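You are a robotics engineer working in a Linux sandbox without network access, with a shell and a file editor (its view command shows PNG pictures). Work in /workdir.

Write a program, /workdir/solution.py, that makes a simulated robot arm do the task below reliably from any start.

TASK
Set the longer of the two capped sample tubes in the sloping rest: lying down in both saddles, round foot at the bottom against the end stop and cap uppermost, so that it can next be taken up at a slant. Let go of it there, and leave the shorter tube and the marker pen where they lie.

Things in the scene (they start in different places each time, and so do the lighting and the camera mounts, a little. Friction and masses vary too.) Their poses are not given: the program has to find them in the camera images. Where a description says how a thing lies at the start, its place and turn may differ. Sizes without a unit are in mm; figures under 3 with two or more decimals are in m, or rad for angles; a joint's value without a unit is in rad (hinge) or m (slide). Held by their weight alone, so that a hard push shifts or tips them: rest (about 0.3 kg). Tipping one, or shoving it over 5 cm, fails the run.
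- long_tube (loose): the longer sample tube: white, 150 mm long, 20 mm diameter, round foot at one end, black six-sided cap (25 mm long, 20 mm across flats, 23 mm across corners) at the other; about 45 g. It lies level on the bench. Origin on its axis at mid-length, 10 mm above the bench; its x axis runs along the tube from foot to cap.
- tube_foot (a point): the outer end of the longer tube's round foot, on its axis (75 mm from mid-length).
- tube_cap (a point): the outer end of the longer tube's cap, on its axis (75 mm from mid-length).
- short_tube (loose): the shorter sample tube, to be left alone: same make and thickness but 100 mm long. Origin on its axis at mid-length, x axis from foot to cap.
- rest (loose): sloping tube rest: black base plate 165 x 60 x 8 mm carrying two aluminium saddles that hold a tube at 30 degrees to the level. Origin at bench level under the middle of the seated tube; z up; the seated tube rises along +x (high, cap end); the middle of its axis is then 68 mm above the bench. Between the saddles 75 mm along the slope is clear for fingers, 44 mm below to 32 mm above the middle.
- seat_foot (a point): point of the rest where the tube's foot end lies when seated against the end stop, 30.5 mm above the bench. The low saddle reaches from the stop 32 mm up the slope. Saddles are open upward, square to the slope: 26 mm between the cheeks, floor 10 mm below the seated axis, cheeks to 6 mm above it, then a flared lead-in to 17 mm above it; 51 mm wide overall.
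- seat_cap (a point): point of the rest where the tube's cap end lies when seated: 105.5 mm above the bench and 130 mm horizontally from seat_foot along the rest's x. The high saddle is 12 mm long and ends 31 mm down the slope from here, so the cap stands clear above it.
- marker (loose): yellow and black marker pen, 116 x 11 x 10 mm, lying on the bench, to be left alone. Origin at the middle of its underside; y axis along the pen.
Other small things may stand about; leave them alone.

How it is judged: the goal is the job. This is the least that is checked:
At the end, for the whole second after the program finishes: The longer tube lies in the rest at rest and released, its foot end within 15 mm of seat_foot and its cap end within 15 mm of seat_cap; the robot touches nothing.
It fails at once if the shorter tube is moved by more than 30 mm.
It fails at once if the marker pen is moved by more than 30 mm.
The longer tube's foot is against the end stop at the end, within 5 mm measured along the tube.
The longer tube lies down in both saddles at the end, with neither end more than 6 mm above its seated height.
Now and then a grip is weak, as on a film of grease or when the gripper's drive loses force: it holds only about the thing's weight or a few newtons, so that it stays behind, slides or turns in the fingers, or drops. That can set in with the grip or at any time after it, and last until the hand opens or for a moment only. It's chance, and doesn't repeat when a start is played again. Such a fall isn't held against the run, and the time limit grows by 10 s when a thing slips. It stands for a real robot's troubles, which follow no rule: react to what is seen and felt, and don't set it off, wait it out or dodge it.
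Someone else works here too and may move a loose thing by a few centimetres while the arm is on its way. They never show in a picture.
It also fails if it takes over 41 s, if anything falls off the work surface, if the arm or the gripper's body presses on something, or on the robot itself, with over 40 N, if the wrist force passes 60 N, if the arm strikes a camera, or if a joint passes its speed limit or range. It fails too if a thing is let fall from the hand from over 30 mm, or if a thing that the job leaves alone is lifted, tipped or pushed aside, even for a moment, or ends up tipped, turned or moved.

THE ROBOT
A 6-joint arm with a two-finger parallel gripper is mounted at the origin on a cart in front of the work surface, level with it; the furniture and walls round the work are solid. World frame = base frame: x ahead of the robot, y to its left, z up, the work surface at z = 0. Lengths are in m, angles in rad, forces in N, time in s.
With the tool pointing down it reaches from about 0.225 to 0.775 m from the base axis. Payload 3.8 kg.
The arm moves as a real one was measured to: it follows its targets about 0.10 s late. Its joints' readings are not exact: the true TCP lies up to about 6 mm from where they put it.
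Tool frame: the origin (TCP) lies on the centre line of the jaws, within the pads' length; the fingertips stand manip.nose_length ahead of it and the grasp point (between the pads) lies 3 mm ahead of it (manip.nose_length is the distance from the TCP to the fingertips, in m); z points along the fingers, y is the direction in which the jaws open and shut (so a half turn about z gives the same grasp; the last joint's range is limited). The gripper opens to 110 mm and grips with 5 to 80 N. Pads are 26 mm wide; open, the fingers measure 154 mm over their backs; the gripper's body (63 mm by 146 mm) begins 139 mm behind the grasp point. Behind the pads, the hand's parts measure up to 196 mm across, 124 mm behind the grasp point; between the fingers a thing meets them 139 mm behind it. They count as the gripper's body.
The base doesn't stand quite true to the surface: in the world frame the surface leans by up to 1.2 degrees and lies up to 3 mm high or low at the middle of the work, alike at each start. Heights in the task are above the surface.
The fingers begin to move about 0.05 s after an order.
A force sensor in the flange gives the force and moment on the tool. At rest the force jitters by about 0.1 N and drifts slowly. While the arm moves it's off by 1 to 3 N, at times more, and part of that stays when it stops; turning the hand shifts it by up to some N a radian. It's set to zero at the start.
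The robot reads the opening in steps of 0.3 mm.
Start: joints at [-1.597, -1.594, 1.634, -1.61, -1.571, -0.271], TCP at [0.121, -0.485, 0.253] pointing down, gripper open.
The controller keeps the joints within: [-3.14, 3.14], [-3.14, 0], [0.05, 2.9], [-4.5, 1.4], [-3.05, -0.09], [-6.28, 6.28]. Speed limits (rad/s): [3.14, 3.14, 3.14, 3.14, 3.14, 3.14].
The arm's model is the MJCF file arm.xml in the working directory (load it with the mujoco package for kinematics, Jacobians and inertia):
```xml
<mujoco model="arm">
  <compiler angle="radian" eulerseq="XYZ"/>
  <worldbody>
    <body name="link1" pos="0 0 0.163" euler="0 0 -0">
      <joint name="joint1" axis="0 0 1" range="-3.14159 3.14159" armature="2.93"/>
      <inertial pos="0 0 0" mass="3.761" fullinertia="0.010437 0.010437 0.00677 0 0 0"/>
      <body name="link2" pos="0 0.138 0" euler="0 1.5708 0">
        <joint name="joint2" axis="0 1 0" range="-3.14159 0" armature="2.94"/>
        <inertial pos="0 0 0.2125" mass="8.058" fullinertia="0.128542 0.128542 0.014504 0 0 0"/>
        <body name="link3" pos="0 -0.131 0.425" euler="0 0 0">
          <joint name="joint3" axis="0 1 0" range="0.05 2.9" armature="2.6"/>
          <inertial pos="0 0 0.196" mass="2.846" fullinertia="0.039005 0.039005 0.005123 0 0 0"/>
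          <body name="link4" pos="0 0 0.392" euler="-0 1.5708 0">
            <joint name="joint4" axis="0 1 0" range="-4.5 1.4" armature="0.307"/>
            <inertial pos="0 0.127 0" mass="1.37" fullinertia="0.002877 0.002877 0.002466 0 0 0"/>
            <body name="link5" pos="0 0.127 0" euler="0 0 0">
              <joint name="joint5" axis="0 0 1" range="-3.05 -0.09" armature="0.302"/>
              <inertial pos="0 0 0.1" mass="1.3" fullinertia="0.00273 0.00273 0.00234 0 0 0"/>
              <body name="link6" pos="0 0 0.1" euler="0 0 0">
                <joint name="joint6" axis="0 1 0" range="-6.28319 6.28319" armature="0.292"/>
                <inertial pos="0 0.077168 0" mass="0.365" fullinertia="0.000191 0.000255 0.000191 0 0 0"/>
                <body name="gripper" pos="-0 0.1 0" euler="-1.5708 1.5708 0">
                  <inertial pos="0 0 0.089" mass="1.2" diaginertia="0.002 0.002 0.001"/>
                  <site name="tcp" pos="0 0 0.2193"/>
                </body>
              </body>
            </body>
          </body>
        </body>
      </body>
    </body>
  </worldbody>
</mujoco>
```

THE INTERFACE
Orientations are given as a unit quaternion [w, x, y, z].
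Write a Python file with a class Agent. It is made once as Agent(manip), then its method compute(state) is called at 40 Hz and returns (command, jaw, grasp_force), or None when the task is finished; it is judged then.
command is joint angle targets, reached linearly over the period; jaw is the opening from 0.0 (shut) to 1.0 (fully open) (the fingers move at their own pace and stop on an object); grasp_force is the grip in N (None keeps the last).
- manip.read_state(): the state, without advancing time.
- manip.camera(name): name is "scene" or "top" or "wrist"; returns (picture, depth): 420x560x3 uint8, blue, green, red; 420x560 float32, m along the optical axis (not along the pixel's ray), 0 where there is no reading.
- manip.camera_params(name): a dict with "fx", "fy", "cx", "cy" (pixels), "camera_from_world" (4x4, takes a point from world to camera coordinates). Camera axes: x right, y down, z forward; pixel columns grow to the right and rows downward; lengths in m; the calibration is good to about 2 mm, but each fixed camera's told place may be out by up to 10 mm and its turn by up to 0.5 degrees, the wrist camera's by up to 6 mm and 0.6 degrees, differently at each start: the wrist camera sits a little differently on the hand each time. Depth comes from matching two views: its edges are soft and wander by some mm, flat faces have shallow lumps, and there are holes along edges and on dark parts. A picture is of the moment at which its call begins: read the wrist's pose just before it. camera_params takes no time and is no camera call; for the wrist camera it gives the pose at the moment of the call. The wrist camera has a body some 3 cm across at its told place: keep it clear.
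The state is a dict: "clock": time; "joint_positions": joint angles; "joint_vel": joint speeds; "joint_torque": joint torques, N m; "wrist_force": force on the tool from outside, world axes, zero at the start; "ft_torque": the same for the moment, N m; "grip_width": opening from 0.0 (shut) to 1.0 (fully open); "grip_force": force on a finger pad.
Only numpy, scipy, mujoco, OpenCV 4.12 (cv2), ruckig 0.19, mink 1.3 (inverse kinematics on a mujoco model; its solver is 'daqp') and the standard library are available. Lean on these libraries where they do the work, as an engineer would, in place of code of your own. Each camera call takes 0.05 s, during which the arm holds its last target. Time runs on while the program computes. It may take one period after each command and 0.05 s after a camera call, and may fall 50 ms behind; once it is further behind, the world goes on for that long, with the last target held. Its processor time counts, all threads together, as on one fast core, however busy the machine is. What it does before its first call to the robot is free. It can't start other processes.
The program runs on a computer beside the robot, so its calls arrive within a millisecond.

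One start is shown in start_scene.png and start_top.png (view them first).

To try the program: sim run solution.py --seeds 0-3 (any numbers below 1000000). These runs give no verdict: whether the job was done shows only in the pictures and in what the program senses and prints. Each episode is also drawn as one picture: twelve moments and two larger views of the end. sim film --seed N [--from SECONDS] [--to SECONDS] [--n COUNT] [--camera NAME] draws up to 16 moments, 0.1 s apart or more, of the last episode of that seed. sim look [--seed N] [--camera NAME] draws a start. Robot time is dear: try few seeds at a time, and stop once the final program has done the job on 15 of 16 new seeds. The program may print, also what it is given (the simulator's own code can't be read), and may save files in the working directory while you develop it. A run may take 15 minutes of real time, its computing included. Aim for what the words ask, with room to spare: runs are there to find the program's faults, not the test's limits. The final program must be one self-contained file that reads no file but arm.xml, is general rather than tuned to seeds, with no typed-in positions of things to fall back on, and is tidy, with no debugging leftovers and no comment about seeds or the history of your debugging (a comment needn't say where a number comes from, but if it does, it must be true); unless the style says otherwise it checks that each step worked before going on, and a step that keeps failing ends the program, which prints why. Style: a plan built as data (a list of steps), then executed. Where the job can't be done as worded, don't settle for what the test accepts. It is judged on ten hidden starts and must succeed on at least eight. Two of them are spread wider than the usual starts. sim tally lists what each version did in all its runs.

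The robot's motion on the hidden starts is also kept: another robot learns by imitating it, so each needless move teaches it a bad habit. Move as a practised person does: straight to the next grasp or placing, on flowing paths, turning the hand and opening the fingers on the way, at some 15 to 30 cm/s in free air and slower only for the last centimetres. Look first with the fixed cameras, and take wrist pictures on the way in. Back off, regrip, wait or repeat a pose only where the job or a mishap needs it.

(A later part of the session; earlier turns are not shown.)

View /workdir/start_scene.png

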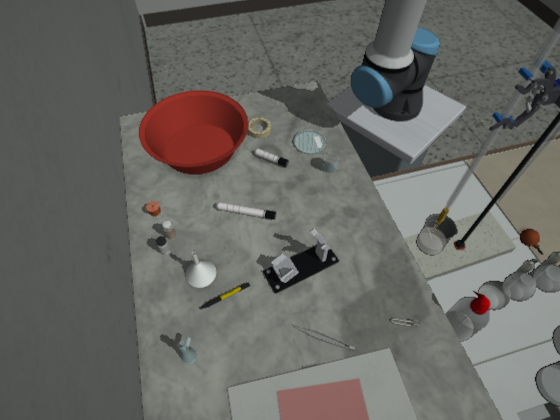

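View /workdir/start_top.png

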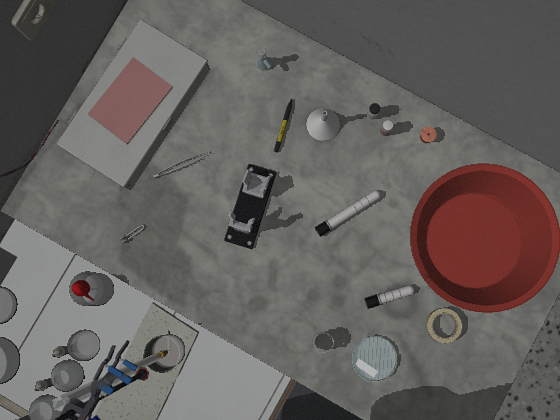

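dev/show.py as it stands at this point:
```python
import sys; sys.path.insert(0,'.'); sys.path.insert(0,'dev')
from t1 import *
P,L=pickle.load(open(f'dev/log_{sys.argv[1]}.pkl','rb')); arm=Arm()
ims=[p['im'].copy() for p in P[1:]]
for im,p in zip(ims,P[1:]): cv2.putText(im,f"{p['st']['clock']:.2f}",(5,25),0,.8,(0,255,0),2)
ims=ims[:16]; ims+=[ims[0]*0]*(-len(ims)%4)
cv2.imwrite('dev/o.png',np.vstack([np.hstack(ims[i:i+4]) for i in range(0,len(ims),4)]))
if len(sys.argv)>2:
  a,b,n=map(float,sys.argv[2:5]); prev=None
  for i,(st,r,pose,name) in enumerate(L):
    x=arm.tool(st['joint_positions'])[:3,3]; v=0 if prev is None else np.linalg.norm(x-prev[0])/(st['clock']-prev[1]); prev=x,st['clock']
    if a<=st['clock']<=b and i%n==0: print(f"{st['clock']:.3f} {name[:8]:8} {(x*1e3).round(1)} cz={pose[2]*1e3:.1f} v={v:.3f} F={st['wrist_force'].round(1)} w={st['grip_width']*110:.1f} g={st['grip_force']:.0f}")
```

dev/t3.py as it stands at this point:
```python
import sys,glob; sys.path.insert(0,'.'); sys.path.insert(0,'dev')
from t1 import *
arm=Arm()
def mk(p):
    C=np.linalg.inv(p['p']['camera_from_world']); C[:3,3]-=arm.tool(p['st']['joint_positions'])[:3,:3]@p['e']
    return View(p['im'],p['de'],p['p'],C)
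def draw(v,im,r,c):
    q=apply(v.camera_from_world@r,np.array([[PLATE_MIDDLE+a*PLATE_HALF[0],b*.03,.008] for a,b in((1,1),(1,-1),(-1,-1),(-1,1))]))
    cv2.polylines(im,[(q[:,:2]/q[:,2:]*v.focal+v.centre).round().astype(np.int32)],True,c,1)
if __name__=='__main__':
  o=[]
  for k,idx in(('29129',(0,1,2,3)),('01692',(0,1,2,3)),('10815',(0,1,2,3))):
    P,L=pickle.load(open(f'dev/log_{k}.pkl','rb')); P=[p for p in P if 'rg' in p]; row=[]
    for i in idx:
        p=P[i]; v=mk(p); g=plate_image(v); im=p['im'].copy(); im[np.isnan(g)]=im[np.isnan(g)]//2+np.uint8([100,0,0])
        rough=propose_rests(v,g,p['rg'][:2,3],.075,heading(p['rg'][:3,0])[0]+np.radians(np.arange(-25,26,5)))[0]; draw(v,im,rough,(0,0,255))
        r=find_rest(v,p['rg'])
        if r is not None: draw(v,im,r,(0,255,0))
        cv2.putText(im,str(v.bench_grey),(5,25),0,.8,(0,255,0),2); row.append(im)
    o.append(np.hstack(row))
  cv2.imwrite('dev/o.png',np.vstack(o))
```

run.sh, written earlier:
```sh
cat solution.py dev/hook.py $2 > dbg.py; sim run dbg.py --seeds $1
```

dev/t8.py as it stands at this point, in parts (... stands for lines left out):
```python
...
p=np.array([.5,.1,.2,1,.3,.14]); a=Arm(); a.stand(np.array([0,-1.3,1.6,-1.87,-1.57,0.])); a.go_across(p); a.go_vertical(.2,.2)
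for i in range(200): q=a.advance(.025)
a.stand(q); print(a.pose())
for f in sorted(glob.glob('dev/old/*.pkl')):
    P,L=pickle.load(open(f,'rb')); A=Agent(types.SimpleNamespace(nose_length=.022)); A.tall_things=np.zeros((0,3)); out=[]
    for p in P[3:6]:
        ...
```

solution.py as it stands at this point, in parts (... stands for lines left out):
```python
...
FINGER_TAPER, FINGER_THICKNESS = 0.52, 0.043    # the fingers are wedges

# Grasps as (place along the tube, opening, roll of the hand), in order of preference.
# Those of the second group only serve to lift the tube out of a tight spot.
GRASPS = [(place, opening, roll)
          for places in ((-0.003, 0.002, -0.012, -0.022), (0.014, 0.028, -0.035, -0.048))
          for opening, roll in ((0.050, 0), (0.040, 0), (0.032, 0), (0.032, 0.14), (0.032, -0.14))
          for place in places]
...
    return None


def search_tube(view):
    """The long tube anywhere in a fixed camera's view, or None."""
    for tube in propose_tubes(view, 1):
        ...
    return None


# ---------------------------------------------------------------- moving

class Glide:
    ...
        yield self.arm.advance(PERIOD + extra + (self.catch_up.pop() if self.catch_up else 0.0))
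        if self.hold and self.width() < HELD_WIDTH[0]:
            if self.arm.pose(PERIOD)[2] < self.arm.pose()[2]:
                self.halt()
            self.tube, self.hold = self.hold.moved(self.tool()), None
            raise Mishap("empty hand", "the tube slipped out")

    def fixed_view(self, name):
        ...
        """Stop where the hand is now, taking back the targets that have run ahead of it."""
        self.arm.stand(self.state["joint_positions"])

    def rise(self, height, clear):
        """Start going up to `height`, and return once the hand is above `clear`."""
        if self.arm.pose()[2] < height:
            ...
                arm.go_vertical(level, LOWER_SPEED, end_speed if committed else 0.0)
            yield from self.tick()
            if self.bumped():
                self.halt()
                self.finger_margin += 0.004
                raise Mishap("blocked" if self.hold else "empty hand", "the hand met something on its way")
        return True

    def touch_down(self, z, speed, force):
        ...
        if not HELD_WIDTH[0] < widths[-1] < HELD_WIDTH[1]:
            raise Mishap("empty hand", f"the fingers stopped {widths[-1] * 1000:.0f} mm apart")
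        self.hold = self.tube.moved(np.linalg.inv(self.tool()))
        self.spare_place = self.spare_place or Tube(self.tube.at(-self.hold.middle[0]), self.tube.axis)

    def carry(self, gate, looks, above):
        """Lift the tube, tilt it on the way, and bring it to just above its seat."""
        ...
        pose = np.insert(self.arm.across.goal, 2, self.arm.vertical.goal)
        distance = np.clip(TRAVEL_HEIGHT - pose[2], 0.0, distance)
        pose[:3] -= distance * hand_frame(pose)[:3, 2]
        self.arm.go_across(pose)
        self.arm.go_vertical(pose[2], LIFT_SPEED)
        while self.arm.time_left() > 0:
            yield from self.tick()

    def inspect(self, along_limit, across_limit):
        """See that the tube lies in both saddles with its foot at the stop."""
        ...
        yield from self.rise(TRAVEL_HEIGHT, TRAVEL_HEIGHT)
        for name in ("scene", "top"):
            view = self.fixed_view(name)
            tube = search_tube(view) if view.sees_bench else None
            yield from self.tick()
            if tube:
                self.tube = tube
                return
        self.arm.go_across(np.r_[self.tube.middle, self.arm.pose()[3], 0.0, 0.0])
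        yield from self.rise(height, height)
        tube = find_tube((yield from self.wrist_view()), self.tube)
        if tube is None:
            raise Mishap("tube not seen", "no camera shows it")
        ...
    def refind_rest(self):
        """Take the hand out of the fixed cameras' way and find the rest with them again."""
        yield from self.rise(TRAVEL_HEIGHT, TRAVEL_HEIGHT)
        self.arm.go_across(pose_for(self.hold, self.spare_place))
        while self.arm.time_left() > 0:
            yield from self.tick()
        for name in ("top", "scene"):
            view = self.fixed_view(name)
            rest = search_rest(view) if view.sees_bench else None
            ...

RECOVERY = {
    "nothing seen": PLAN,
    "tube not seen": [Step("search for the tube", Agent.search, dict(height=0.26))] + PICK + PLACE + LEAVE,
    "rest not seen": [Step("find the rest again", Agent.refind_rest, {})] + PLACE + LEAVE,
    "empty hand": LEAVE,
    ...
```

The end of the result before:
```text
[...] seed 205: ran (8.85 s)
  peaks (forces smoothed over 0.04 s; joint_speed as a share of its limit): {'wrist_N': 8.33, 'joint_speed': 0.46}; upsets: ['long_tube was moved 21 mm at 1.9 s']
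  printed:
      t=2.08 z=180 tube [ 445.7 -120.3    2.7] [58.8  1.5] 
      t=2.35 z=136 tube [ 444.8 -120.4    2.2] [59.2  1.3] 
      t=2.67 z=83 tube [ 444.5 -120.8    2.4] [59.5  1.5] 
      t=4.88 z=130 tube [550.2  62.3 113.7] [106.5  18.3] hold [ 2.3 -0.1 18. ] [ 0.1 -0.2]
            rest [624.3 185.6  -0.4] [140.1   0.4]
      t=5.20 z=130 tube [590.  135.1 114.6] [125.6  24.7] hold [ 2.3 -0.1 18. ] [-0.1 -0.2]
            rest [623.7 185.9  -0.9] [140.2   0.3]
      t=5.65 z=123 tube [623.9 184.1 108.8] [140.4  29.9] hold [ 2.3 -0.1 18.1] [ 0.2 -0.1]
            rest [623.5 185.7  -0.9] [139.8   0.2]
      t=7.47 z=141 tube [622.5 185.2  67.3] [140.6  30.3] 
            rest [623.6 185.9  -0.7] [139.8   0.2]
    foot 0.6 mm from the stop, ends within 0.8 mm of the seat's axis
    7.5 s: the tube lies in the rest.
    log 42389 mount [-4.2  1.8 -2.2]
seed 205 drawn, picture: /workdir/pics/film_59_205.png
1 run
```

```bash
cd /workdir; cat > dev/fault.py <<'E'

_A2=Agent; _ft2,_fr2=find_tube,find_rest
def find_tube(v,g):
    a=_A[0]; r=_ft2(v,g)
    if a.mode[0]=='drop' and a.t0 and not a.done and not a.hold: a.done=True; return None
    return r
def find_rest(v,g):
    a=_A[0]
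    if a.mode[0]=='blind' and not a.done: return None
    return _fr2(v,g)
class Agent(_A2):
    t0=None; done=False; mode=None
    def compute(s,st):
        global GRASPS
        r=super().compute(st)
        if r is None: return r
        name=s.log[-1][3]
        if s.mode is None and s.mount_error.any():
            s.mode=MODES[int(abs(s.mount_error[0])*1e7)%100000]; print('MODE',s.mode); s.gp=GRASPS
            if s.mode[0]=='off': GRASPS=[(s.mode[1],.05,0)]
        if name.startswith('find the rest again'): s.done=True
        if s.mode and name.startswith('carry'):
            GRASPS=s.gp
            s.t0=s.t0 or st['clock']
            if s.mode[0]=='drop' and s.mode[1]<=st['clock']-s.t0<s.mode[1]+.2: return r[0],.24,r[2]
        return r
MODES={35106:('blind',),54345:('drop',1.25),17478:('drop',1.1),36483:('off',-.055)}
E
sh dev/run.sh 10-12,17 dev/fault.py | grep -v -e "^      t=" -e "^         "
```

```text
seed 10: ran (13.22 s)
  peaks (forces smoothed over 0.04 s; joint_speed as a share of its limit): {'wrist_N': 6.91, 'joint_speed': 0.45}
  printed:
    MODE ('blind',)
    5.8 s: 'carry it to the rest' failed (rest not seen: the wrist camera does not show it)
    foot 0.3 mm from the stop, ends within 0.7 mm of the seat's axis
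    11.9 s: the tube lies in the rest.
    log 35106 mount [3.5 2.9 2.8]
seed 11: ran (12.92 s)
  peaks (forces smoothed over 0.04 s; joint_speed as a share of its limit): {'wrist_N': 9.02, 'joint_speed': 0.48}
  printed:
    MODE ('drop', 1.25)
    5.1 s: 'carry it to the rest' failed (empty hand: the tube slipped out)
    6.0 s: 'check the result' failed (tube not seen: it is not below the hand)
    foot 0.2 mm from the stop, ends within 1.2 mm of the seat's axis
    11.6 s: the tube lies in the rest.
    log 54345 mount [ 5.4 -3.1  2.2]
seed 12: ran (10.37 s)
  peaks (forces smoothed over 0.04 s; joint_speed as a share of its limit): {'wrist_N': 48.57, 'joint_speed': 0.76}
  printed:
    MODE ('drop', 1.1)
    5.9 s: 'carry it to the rest' failed (empty hand: the tube is seen away from the fingers)
    7.1 s: 'check the result' failed (tube not seen: it is not below the hand)
    8.4 s: 'reach for the tube' failed (empty hand: the hand met something on its way)
    8.7 s: 'check the result' failed (tube not seen: it is not below the hand)
    8.8 s: 'reach for the tube' failed (empty hand: the hand met something on its way)
    9.0 s: 'check the result' failed (tube not seen: it is not below the hand)
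    9.1 s: 'reach for the tube' failed (empty hand: the hand met something on its way)
    Giving up: this has now happened 4 times.
    log 17478 mount [-1.7 -0.5 -4.7]
seed 17: ran (17.95 s)
  peaks (forces smoothed over 0.04 s; joint_speed as a share of its limit): {'wrist_N': 18.09, 'joint_speed': 0.31}
  printed:
    MODE ('off', -0.055)
    4.8 s: 'carry it to the rest' failed (unknown hold: the wrist camera does not show the tube)
    7.1 s: 'set the tube down' failed (blocked: the hand met something on its way)
    8.7 s: 'carry it to the rest' failed (unknown hold: the wrist camera does not show the tube)
    11.1 s: 'set the tube down' failed (blocked: the hand met something on its way)
    12.7 s: 'carry it to the rest' failed (unknown hold: the wrist camera does not show the tube)
    15.0 s: 'set the tube down' failed (blocked: the hand met something on its way)
    16.6 s: 'carry it to the rest' failed (unknown hold: the wrist camera does not show the tube)
    Giving up: this has now happened 4 times.
    log 36483 mount [-3.6 -0.1 -4.5]
seed 10 drawn, picture: /workdir/pics/film_63_10.png
seed 11 drawn, picture: /workdir/pics/film_63_11.png
seed 12 drawn, picture: /workdir/pics/film_63_12.png
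seed 17 drawn, picture: /workdir/pics/film_63_17.png
4 run
```

```bash
cd /workdir; cp dev/log_17478.pkl dev/l12.pkl; python dev/show.py 17478 5.3 9.2 3 | cut -c1-100; python - <<'E'
import sys; sys.path.insert(0,'.'); sys.path.insert(0,'dev')
from t3 import *
P,L=pickle.load(open('dev/l12.pkl','rb'))
for p in P[6:]:
    if p['n']=='wrist': print(round(p['st']['clock'],2),ts(Tube(*p['tg'])),'->',ts(find_tube(mk(p),Tube(*p['tg']))))
    else: print(p['n'],ts(search_tube(View(p['im'],p['de'],p['p'],np.linalg.inv(p['p']['camera_from_world'])))))
E
```

View /workdir/dev/o.png

View /workdir/pics/film_63_17.png

```text
5.325 carry it [616.9  -1.1 126.8] cz=130.0 v=0.193 F=[-1.2 -0.   0.6] w=17.1 g=30
5.400 carry it [614.1  14.5 129.4] cz=130.0 v=0.225 F=[-0.8  0.6  0.1] w=17.1 g=30
5.475 carry it [611.3  32.5 129.9] cz=130.0 v=0.251 F=[-2.9 -0.9  0.4] w=17.1 g=30
5.600 carry it [606.7  66.5 129.9] cz=130.0 v=0.279 F=[-0.6  2.6 -1.7] w=17.1 g=30
5.675 carry it [604.2  83.5 129.9] cz=130.0 v=0.272 F=[-1.1 -1.5 -2.5] w=19.8 g=0
5.750 carry it [601.4 104.4 130. ] cz=130.0 v=0.276 F=[-1.1 -0.5 -0.4] w=25.0 g=0
5.825 carry it [598.6 124.2 130. ] cz=130.0 v=0.261 F=[0.1 0.2 1. ] w=26.0 g=0
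5.950 let go   [594.1 154.5 130. ] cz=130.0 v=0.238 F=[ 1.2  2.6 -0.7] w=3.6 g=0
6.025 let go   [591.7 166.2 130. ] cz=130.0 v=0.168 F=[-0.7  0.3 -0.4] w=11.2 g=0
6.100 withdraw [590.1 176.1 129.9] cz=130.0 v=0.112 F=[0.4 0.4 1.4] w=32.6 g=0
6.175 withdraw [589.2 181.2 129.8] cz=130.8 v=0.048 F=[-0.1  0.7  0.4] w=38.6 g=0
6.250 withdraw [588.7 182.3 130.2] cz=134.2 v=0.011 F=[-0.3 -0.1 -0.8] w=39.5 g=0
6.325 withdraw [588.7 181.  132.3] cz=139.4 v=0.046 F=[-0.5 -0.8 -1.2] w=39.9 g=0
6.400 withdraw [589.2 178.4 136.8] cz=144.4 v=0.077 F=[-0.1 -0.6 -0.7] w=39.9 g=0
6.475 withdraw [589.7 175.9 142. ] cz=147.2 v=0.074 F=[ 0.6 -0.3  0.4] w=39.9 g=0
6.550 withdraw [590.3 174.6 145.9] cz=147.7 v=0.044 F=[-1.6 -0.5  0.6] w=39.9 g=0
6.625 withdraw [590.8 174.3 147.5] cz=147.7 v=0.015 F=[-0.4 -0.7  0.3] w=39.9 g=0
6.700 withdraw [591.2 174.4 147.8] cz=147.7 v=0.006 F=[-0.8 -0.5  0.6] w=39.9 g=0
6.775 withdraw [591.8 174.6 147.7] cz=147.7 v=0.009 F=[-0.4 -0.4  1. ] w=39.9 g=0
6.850 withdraw [592.4 174.8 147.7] cz=147.7 v=0.008 F=[-0.2  0.2  0.1] w=39.9 g=0
6.925 withdraw [593.  175.  147.7] cz=147.7 v=0.008 F=[0.2 0.1 0.4] w=39.9 g=0
7.000 check th [593.4 175.2 147.6] cz=147.7 v=0.005 F=[ 0.3 -0.   0.4] w=39.9 g=0
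7.175 reach fo [593.6 175.3 147.6] cz=147.9 v=0.000 F=[-0.1 -0.4  0.2] w=39.9 g=0
7.250 reach fo [593.5 175.3 147.8] cz=149.1 v=0.004 F=[-0.2 -0.5  0.5] w=43.2 g=0
7.325 reach fo [593.2 175.5 148.5] cz=150.0 v=0.016 F=[-0.4 -1.1  0.4] w=65.9 g=0
7.400 reach fo [591.9 177.  149.5] cz=150.0 v=0.040 F=[ 0.8 -0.9  1. ] w=81.1 g=0
7.475 reach fo [588.2 180.7 149.9] cz=150.0 v=0.086 F=[ 1.  -0.8  1.1] w=84.0 g=0
7.550 reach fo [581.4 186.9 149.8] cz=150.0 v=0.140 F=[ 2.7 -0.8 -0.2] w=84.7 g=0
7.625 reach fo [571.3 194.6 149.8] cz=150.0 v=0.184 F=[0.9 0.1 1.7] w=85.0 g=0
7.700 reach fo [557.9 203.  149.8] cz=150.0 v=0.222 F=[ 1.7 -0.1  0.9] w=85.0 g=0
7.775 reach fo [542.  211.4 149.9] cz=150.0 v=0.247 F=[ 1.  -0.1  0.4] w=85.0 g=0
7.850 reach fo [524.8 219.9 150. ] cz=150.0 v=0.260 F=[ 0.2 -0.1  0.6] w=85.0 g=0
7.925 reach fo [507.1 228.5 150.1] cz=150.0 v=0.262 F=[-0.3  0.4  1.3] w=85.0 g=0
8.000 reach fo [489.4 237.  150.1] cz=150.0 v=0.263 F=[-0.2  0.2 -0.5] w=85.0 g=0
8.075 reach fo [471.6 245.6 150.2] cz=150.0 v=0.263 F=[-1.1  1.1 -0.3] w=85.0 g=0
8.150 reach fo [453.8 254.2 150.2] cz=150.0 v=0.263 F=[-1.9  0.5 -0.4] w=85.0 g=0
8.225 reach fo [436.1 262.7 150.1] cz=150.0 v=0.263 F=[ 0.   2.4 -1. ] w=85.0 g=0
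8.300 reach fo [418.3 271.3 150.1] cz=150.0 v=0.263 F=[-0.1 -0.2 -0.3] w=85.0 g=0
8.375 reach fo [400.5 279.9 150. ] cz=150.0 v=0.264 F=[0.2 0.4 0. ] w=85.0 g=0
8.450 let go   [382.9 288.3 149.8] cz=149.8 v=0.256 F=[ 30.6 -20.3  -2.1] w=85.0 g=23
8.525 withdraw [377.8 288.8 150.3] cz=150.0 v=0.052 F=[ 35.2 -38.5   4.3] w=76.4 g=26
8.600 check th [382.8 287.1 150.6] cz=150.0 v=0.039 F=[ 11.9 -12.7  -2.5] w=83.0 g=9
8.725 search f [383.9 287.  150.2] cz=150.0 v=0.004 F=[ 9.5 -8.8 -0. ] w=84.7 g=7
8.850 check th [384.  287.  150.2] cz=150.2 v=0.001 F=[ 9.9 -9.1 -0. ] w=84.7 g=7
8.975 search f [384.5 286.4 150.3] cz=150.2 v=0.004 F=[ 4.4 -3.9  0.1] w=85.0 g=4
5.53 [608.4  51.7 115.7] [99.9 11.9] -> [608.4  51.2 115.8] [100.2  11.9]
5.88 [592.8 143.6 117.1] [120.1  21.4] -> [571.6  97.1  50.8] [141.3  40.8]
7.03 [571.6  97.1  50.8] [141.3  40.8] -> None
scene [217.8 386.3  56.5] [ 0.8 51.9]
8.65 [217.8 386.3  56.5] [ 0.8 51.9] -> None
scene [501.2 -43.3   1.4] [164.   -0.9]
8.9 [501.2 -43.3   1.4] [164.   -0.9] -> None
scene [500.4 -42.4   1.4] [165.3  -1. ]
```

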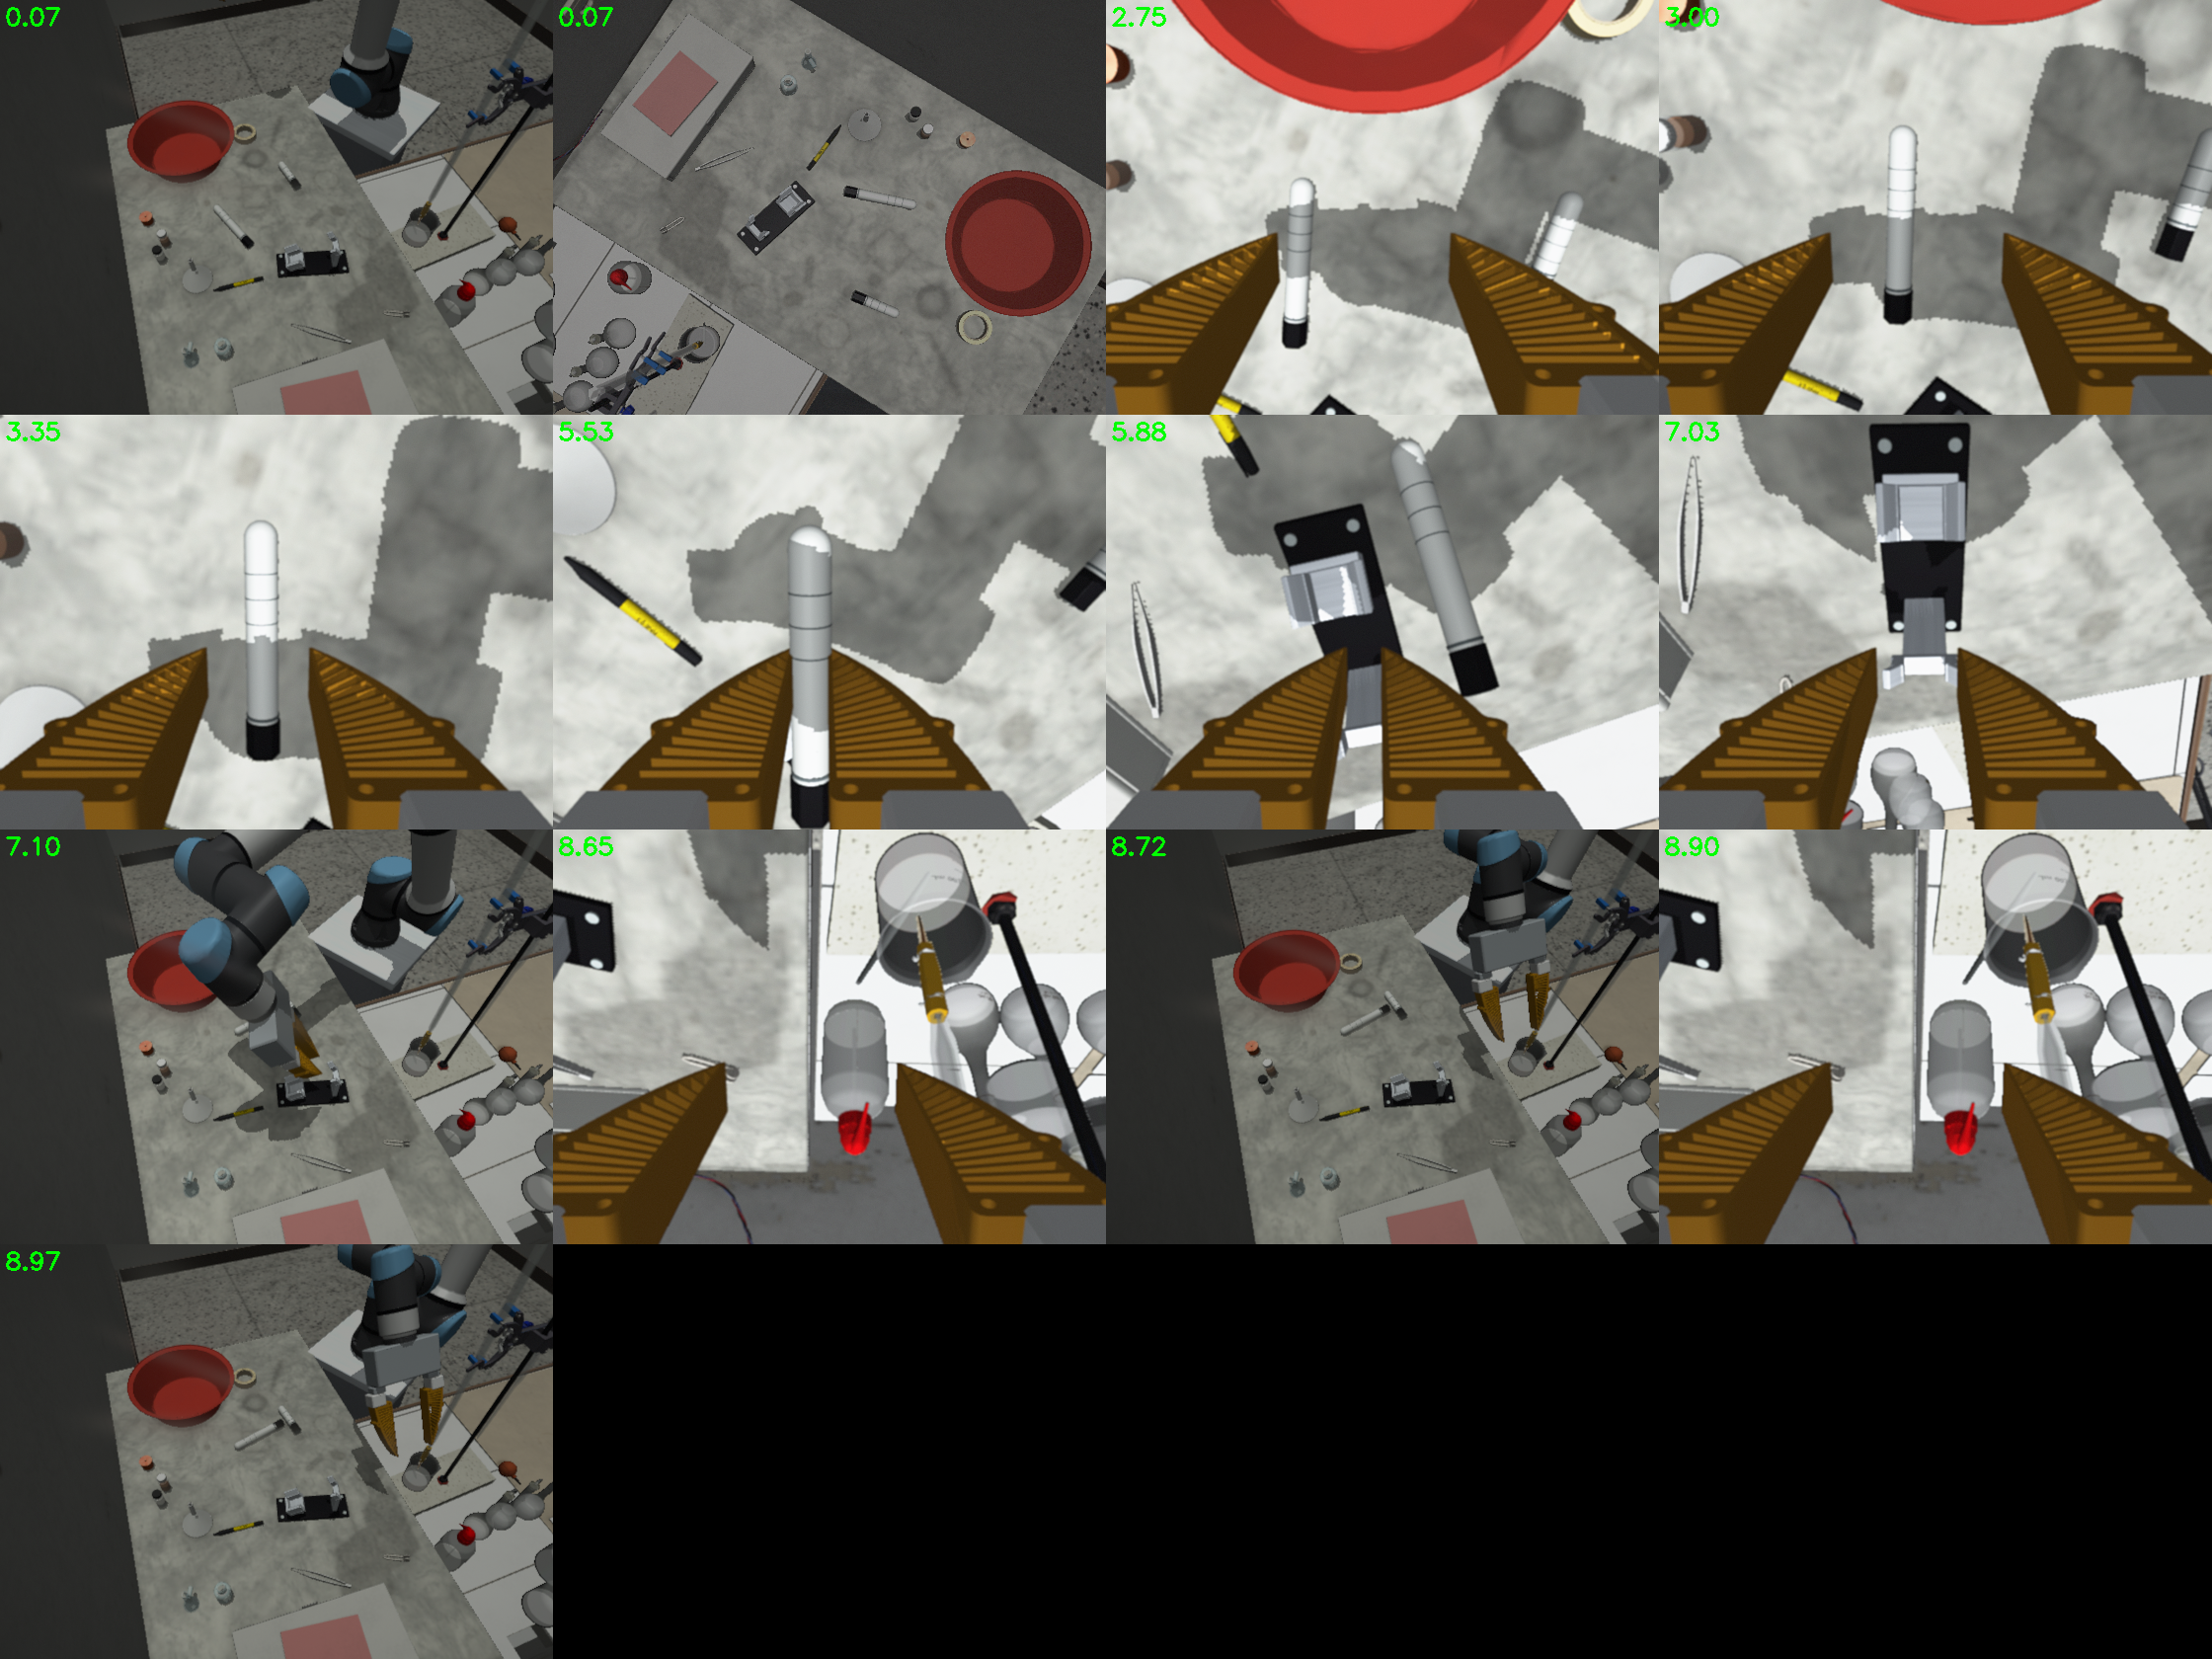

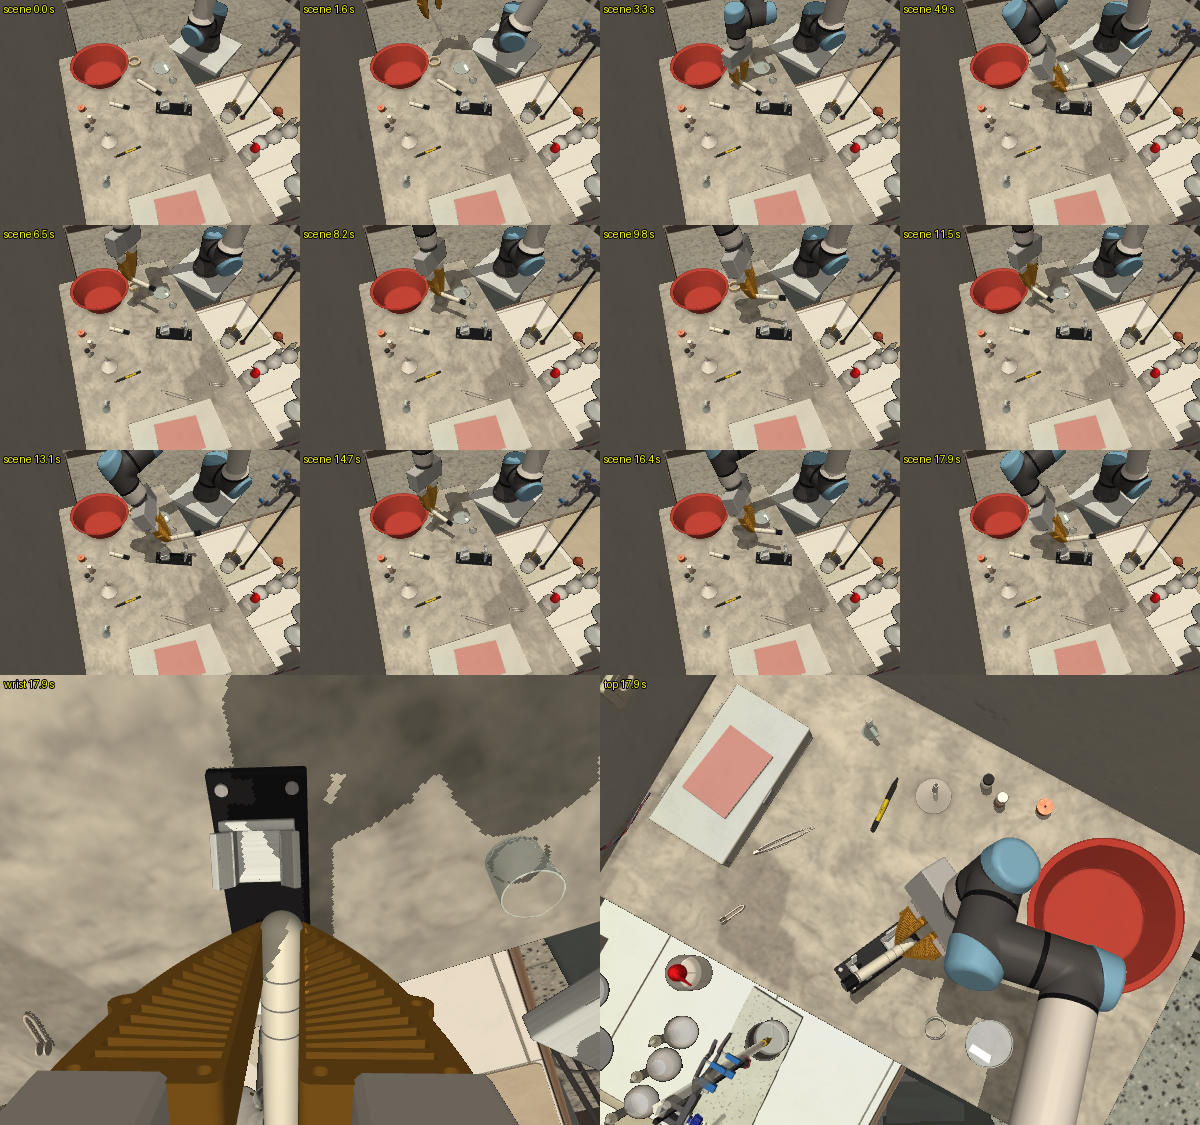

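```bash
cd /workdir; python - <<'E'
s=open('solution.py').read()
def rep(a,b):
    global s
    assert a in s,a
    s=s.replace(a,b)
a=s.index("def search_tube("); b=s.index("# ---------------------------------------------------------------- moving")
s=s[:a]+'''def search_tube(view, rest=None):
    """The long tube in a fixed camera's view, lying on the bench or on the rest; or None."""
    for tube in propose_tubes(view, 4):
        ends = tube.at(np.array([-TUBE_HALF, TUBE_HALF]))
        if (ends[:, 2] - view.bench_z(ends)).max() > 0.024:
            if rest is not None and np.linalg.norm(tube.middle - seat_of(rest).middle) < 0.09:
                return tube
            continue
        place = view.on_bench(*tube.middle[:2], heading(tube.axis)[0])
        x, y = np.meshgrid(np.linspace(-0.07, 0.07, 8), [-0.03, 0.03])
        around = view.sample(apply(place, np.dstack([x, y, 0 * x])), view.height)[0]
        if np.mean(abs(around) < 0.008) > 0.4:
            return Tube(TUBE_RADIUS * UP, np.eye(3)[0]).moved(place)
    return None


'''+s[b:]
rep("tube = search_tube(view) if","tube = search_tube(view, self.rest) if")
rep('''        self.arm.go_across(np.r_[self.tube.middle, self.arm.pose()[3], 0.0, 0.0])
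        yield from self.rise(height, height)
''','''        lookout = (self.tube.middle + (self.spare_place or self.tube).middle) / 2
        self.opening = FULL_OPENING
        yield from self.move(np.r_[lookout[:2], height, self.arm.pose()[3], 0.0, 0.0])
''')
rep("dict(height=0.26)","dict(height=0.28)")
rep('''        self.arm.go_across(pose)
        self.arm.go_vertical(pose[2], LIFT_SPEED)
        while self.arm.time_left() > 0:
            yield from self.tick()
''','''        yield from self.move(pose)
''')
rep('''        self.arm.go_across(pose_for(self.hold, self.spare_place))
        while self.arm.time_left() > 0:
            yield from self.tick()
''','''        pose = pose_for(self.hold, self.spare_place)
        pose[2] = TRAVEL_HEIGHT
        yield from self.move(pose)
''')
rep('''    def rise(self''','''    def move(self, pose):
        self.arm.go_across(pose)
        self.arm.go_vertical(pose[2], LIFT_SPEED)
        while self.arm.time_left() > 0:
            yield from self.tick()

    def recoil(self):
        """Stop, and go a little way back."""
        back = unit(self.tool()[:3, 3] - self.arm.pose()[:3] + 1e-6 * UP)
        self.halt()
        yield from self.move(self.arm.pose() + np.r_[0.015 * back, 0, 0, 0])

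    def rise(self''')
rep('''                self.halt()
                self.finger_margin += 0.004
''','''                self.finger_margin += 0.004
                yield from self.recoil()
''')
rep('''        self.spare_place = self.spare_place or Tube(self.tube.at(-self.hold.middle[0]), self.tube.axis)
''','''        if self.spare_place is None:
            place = -self.hold.middle[0]
            self.spare_place = Tube(self.tube.at(1.5 * (place - np.clip(place, *SEATABLE_PLACE))), self.tube.axis)
''')
rep("self.tube.at(1.5 * (place - np.clip(place, *SEATABLE_PLACE)))","self.tube.at(place - np.clip(place, -0.022, 0.002))")
rep("np.clip(place, -0.022, 0.002))","np.clip(place, min(GOOD_PLACES), max(GOOD_PLACES)))")
rep('''            self.spare_place = Tube(self.tube.at(place - np.clip(place, min(GOOD_PLACES), max(GOOD_PLACES))), self.tube.axis)
''','''            shift = place - np.clip(place, min(GOOD_PLACES), max(GOOD_PLACES))
            self.spare_place = Tube(self.tube.at(shift), self.tube.axis)
''')
rep('''# Those of the second group only serve to lift the tube out of a tight spot.
''','''GOOD_PLACES = (-0.003, 0.002, -0.012, -0.022)
FAR_PLACES = (0.014, 0.028, -0.035, -0.048)     # only to lift the tube out of a tight spot
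''')
rep("((-0.003, 0.002, -0.012, -0.022), (0.014, 0.028, -0.035, -0.048))","(GOOD_PLACES, FAR_PLACES)")
open('solution.py','w').write(s)
E
cat > dev/t9.py <<'E'
import sys,glob; sys.path.insert(0,'.'); sys.path.insert(0,'dev')
from t3 import *
F=lambda p:View(p['im'],p['de'],p['p'],np.linalg.inv(p['p']['camera_from_world']))
for f in ['dev/l12.pkl']+glob.glob('dev/log_*.pkl')+glob.glob('dev/old/*.pkl'):
    P,L=pickle.load(open(f,'rb')); print(f[-9:],[(p['n'],ts(search_tube(F(p)))) for p in P if p['n']!='wrist'])
E
python dev/t9.py; python dev/t1.py | grep -e scene -e top | grep -c None; sh dev/run.sh 12,17 dev/fault.py | grep -v -e "^         "
```

```text
v/l12.pkl [('scene', '[630.4 -22.7   4.3] [80.6  0.7]'), ('top', '[630.  -18.    4.8] [83.2  1.1]'), ('scene', 'None'), ('scene', '[501.2 -43.3   1.4] [164.   -0.9]'), ('scene', '[500.4 -42.4   1.4] [165.3  -1. ]')]
54345.pkl [('scene', '[450.9 -53.3   1.4] [61.3  0.8]'), ('top', '[445.9 -46.8  -0.5] [62.1  0.9]'), ('scene', '[416.8 -18.4   1.4] [134.9   0. ]')]
35106.pkl [('scene', '[436.5 -75.3   3.2] [60.8  1.4]'), ('top', '[436.6 -80.6  -3.7] [58.8  1.4]'), ('top', 'None')]
17478.pkl [('scene', '[630.4 -22.7   4.3] [80.6  0.7]'), ('top', '[630.  -18.    4.8] [83.2  1.1]'), ('scene', 'None'), ('scene', '[501.2 -43.3   1.4] [164.   -0.9]'), ('scene', '[500.4 -42.4   1.4] [165.3  -1. ]')]
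42389.pkl [('scene', '[ 445.1 -100.2   10.6] [61.8  1.1]'), ('top', '[447.1 -93.7   3.1] [62.7  1. ]')]
36483.pkl [('scene', '[461.3 -47.2   6.1] [88.9  0.8]'), ('top', '[443.9 -39.4   7.4] [92.4  0.7]')]
54345.pkl [('scene', '[450.9 -53.3   1.4] [61.3  0.8]'), ('top', '[445.9 -46.8  -0.5] [62.1  0.9]')]
23519.pkl [('scene', '[621.1  -8.1   0.8] [121.2   0.5]'), ('top', '[617.8  -5.3   3.8] [124.7   0.1]')]
35106.pkl [('scene', '[436.5 -75.3   3.2] [60.8  1.4]'), ('top', '[436.6 -80.6  -3.7] [58.8  1.4]')]
29129.pkl [('scene', '[600.  -21.3   0.7] [95.7  1. ]'), ('top', '[584.4  -7.9   1.7] [92.9  0.9]')]
17478.pkl [('scene', '[630.4 -22.7   4.3] [80.6  0.7]'), ('top', '[630.  -18.    4.8] [83.2  1.1]')]
45981.pkl [('scene', '[452.3 -38.   -6.4] [66.1  1.4]'), ('top', '[464.4 -43.    9.6] [67.   1.2]')]
10815.pkl [('scene', '[487.2 -21.   14.9] [67.5  0.9]'), ('top', '[478.8 -16.8  -7.9] [69.8  0.9]')]
01964.pkl [('scene', '[657.7 -57.3   2. ] [93.1  1.1]'), ('top', '[655.2 -57.3  15.3] [94.4  0.8]')]
01692.pkl [('scene', '[535.5  -7.6   2.1] [92.6  0.6]'), ('top', '[530.3 -19.1   8.6] [94.1  0.3]')]
36136.pkl [('scene', '[460.3 -72.9   9.1] [52.5  1.3]'), ('top', '[468.3 -76.1   7.8] [55.8  1. ]')]
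35585.pkl [('scene', '[ 680.8 -104.7   -2.4] [76.9  1.3]'), ('top', '[ 667.9 -117.9   13.7] [80.8  0.5]')]
42389.pkl [('scene', '[ 445.1 -100.2   10.6] [61.8  1.1]'), ('top', '[447.1 -93.7   3.1] [62.7  1. ]')]
01412.pkl [('scene', '[556.8  -3.7   0.7] [86.   0.8]'), ('top', '[569.3  -2.1   3.5] [87.2  0.8]')]
36483.pkl [('scene', '[461.3 -47.2   6.1] [88.9  0.8]'), ('top', '[443.9 -39.4   7.4] [92.4  0.7]')]
0
seed 12: ran (15.92 s)
  peaks (forces smoothed over 0.04 s; joint_speed as a share of its limit): {'wrist_N': 7.86, 'joint_speed': 0.44}
  printed:
    MODE ('drop', 1.1)
      t=2.75 z=180 tube [630.  -29.4   5.9] [78.4  1.3] 
      t=3.00 z=140 tube [628.7 -29.1   5.3] [78.4  1.5] 
      t=3.35 z=84 tube [628.3 -29.    5.2] [78.5  1.1] 
      t=5.53 z=130 tube [608.4  51.2 115.8] [100.2  11.9] hold [ 2.5 -0.1 14.9] [-0.3  0. ]
      t=5.88 z=130 tube [571.6  97.1  50.8] [141.3  40.8] hold [-49.5 -41.5  65.7] [-17.3 -20.5]
    5.9 s: 'carry it to the rest' failed (empty hand: the tube is seen away from the fingers)
      t=7.03 z=148 tube None 
    7.1 s: 'check the result' failed (tube not seen: it is not below the hand)
      t=8.53 z=280 tube [501.9 -46.3   2.2] [163.   -0.8] 
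      t=9.30 z=203 tube [502.2 -47.1   3.1] [163.6  -0.6] 
      t=9.70 z=138 tube [502.9 -48.3   3.4] [163.2  -0.5] 
      t=10.05 z=82 tube [502.7 -48.9   3.3] [162.9  -0.6] 
      t=11.93 z=130 tube [533.4  49.6 116.1] [151.7  12.3] hold [ 2.5 -0.  14.7] [-0.5 -0.2]
      t=12.25 z=130 tube [553.3 133.1 117.1] [143.6  21.4] hold [ 2.5  0.1 14.8] [-0.2 -0.1]
      t=12.72 z=121 tube [577.9 189.8 109.6] [134.2  30.3] hold [ 2.5  0.1 14.7] [-0.3 -0.2]
      t=14.55 z=138 tube [577.5 191.3  66.4] [133.8  30.1] 
    foot 0.2 mm from the stop, ends within 0.7 mm of the seat's axis
    14.6 s: the tube lies in the rest.
    log 17478 mount [-1.7 -0.5 -4.7]
seed 17: ran (17.82 s)
  peaks (forces smoothed over 0.04 s; joint_speed as a share of its limit): {'wrist_N': 9.06, 'joint_speed': 0.31}
  printed:
    MODE ('off', -0.055)
      t=2.10 z=180 tube [454.7 -52.2   3.7] [91.2  1.2] 
      t=2.38 z=136 tube [453.7 -51.8   3.6] [90.8  0.9] 
      t=2.70 z=83 tube [453.7 -51.3   3.4] [90.6  1. ] 
      t=4.42 z=130 tube None 
      t=4.80 z=130 tube None 
    4.8 s: 'carry it to the rest' failed (unknown hold: the wrist camera does not show the tube)
      t=10.78 z=88 tube [453.5 -84.2   3. ] [90.3  1. ] 
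    10.8 s: 'check the result' failed (not seated: foot -157.3 mm from the stop, ends within 190.0 mm of the seat's axis)
      t=11.30 z=120 tube [453.3 -84.2   3.2] [90.6  1.1] 
      t=11.78 z=135 tube [452.7 -83.7   2.8] [90.9  0.8] 
      t=12.12 z=81 tube [452.6 -84.2   2.7] [90.4  0.9] 
      t=13.88 z=130 tube [457.5 -17.1 115.5] [101.2  10. ] hold [ 2.5 -0.4 14.9] [ 0.1 -0.1]
      t=14.20 z=130 tube [463.1  70.7 117. ] [115.7  22. ] hold [ 2.5 -0.5 15. ] [-0.2 -0.2]
      t=14.65 z=118 tube [471.7 124.8 106.7] [124.5  30.5] hold [ 2.5 -0.6 15. ] [-0.2 -0.2]
      t=16.45 z=136 tube [471.2 125.9  64.6] [124.1  30.1] 
    foot 0.5 mm from the stop, ends within 1.0 mm of the seat's axis
    16.5 s: the tube lies in the rest.
    log 36483 mount [-3.6 -0.1 -4.5]
seed 12 drawn, picture: /workdir/pics/film_65_12.png
seed 17 drawn, picture: /workdir/pics/film_65_17.png
2 run
```

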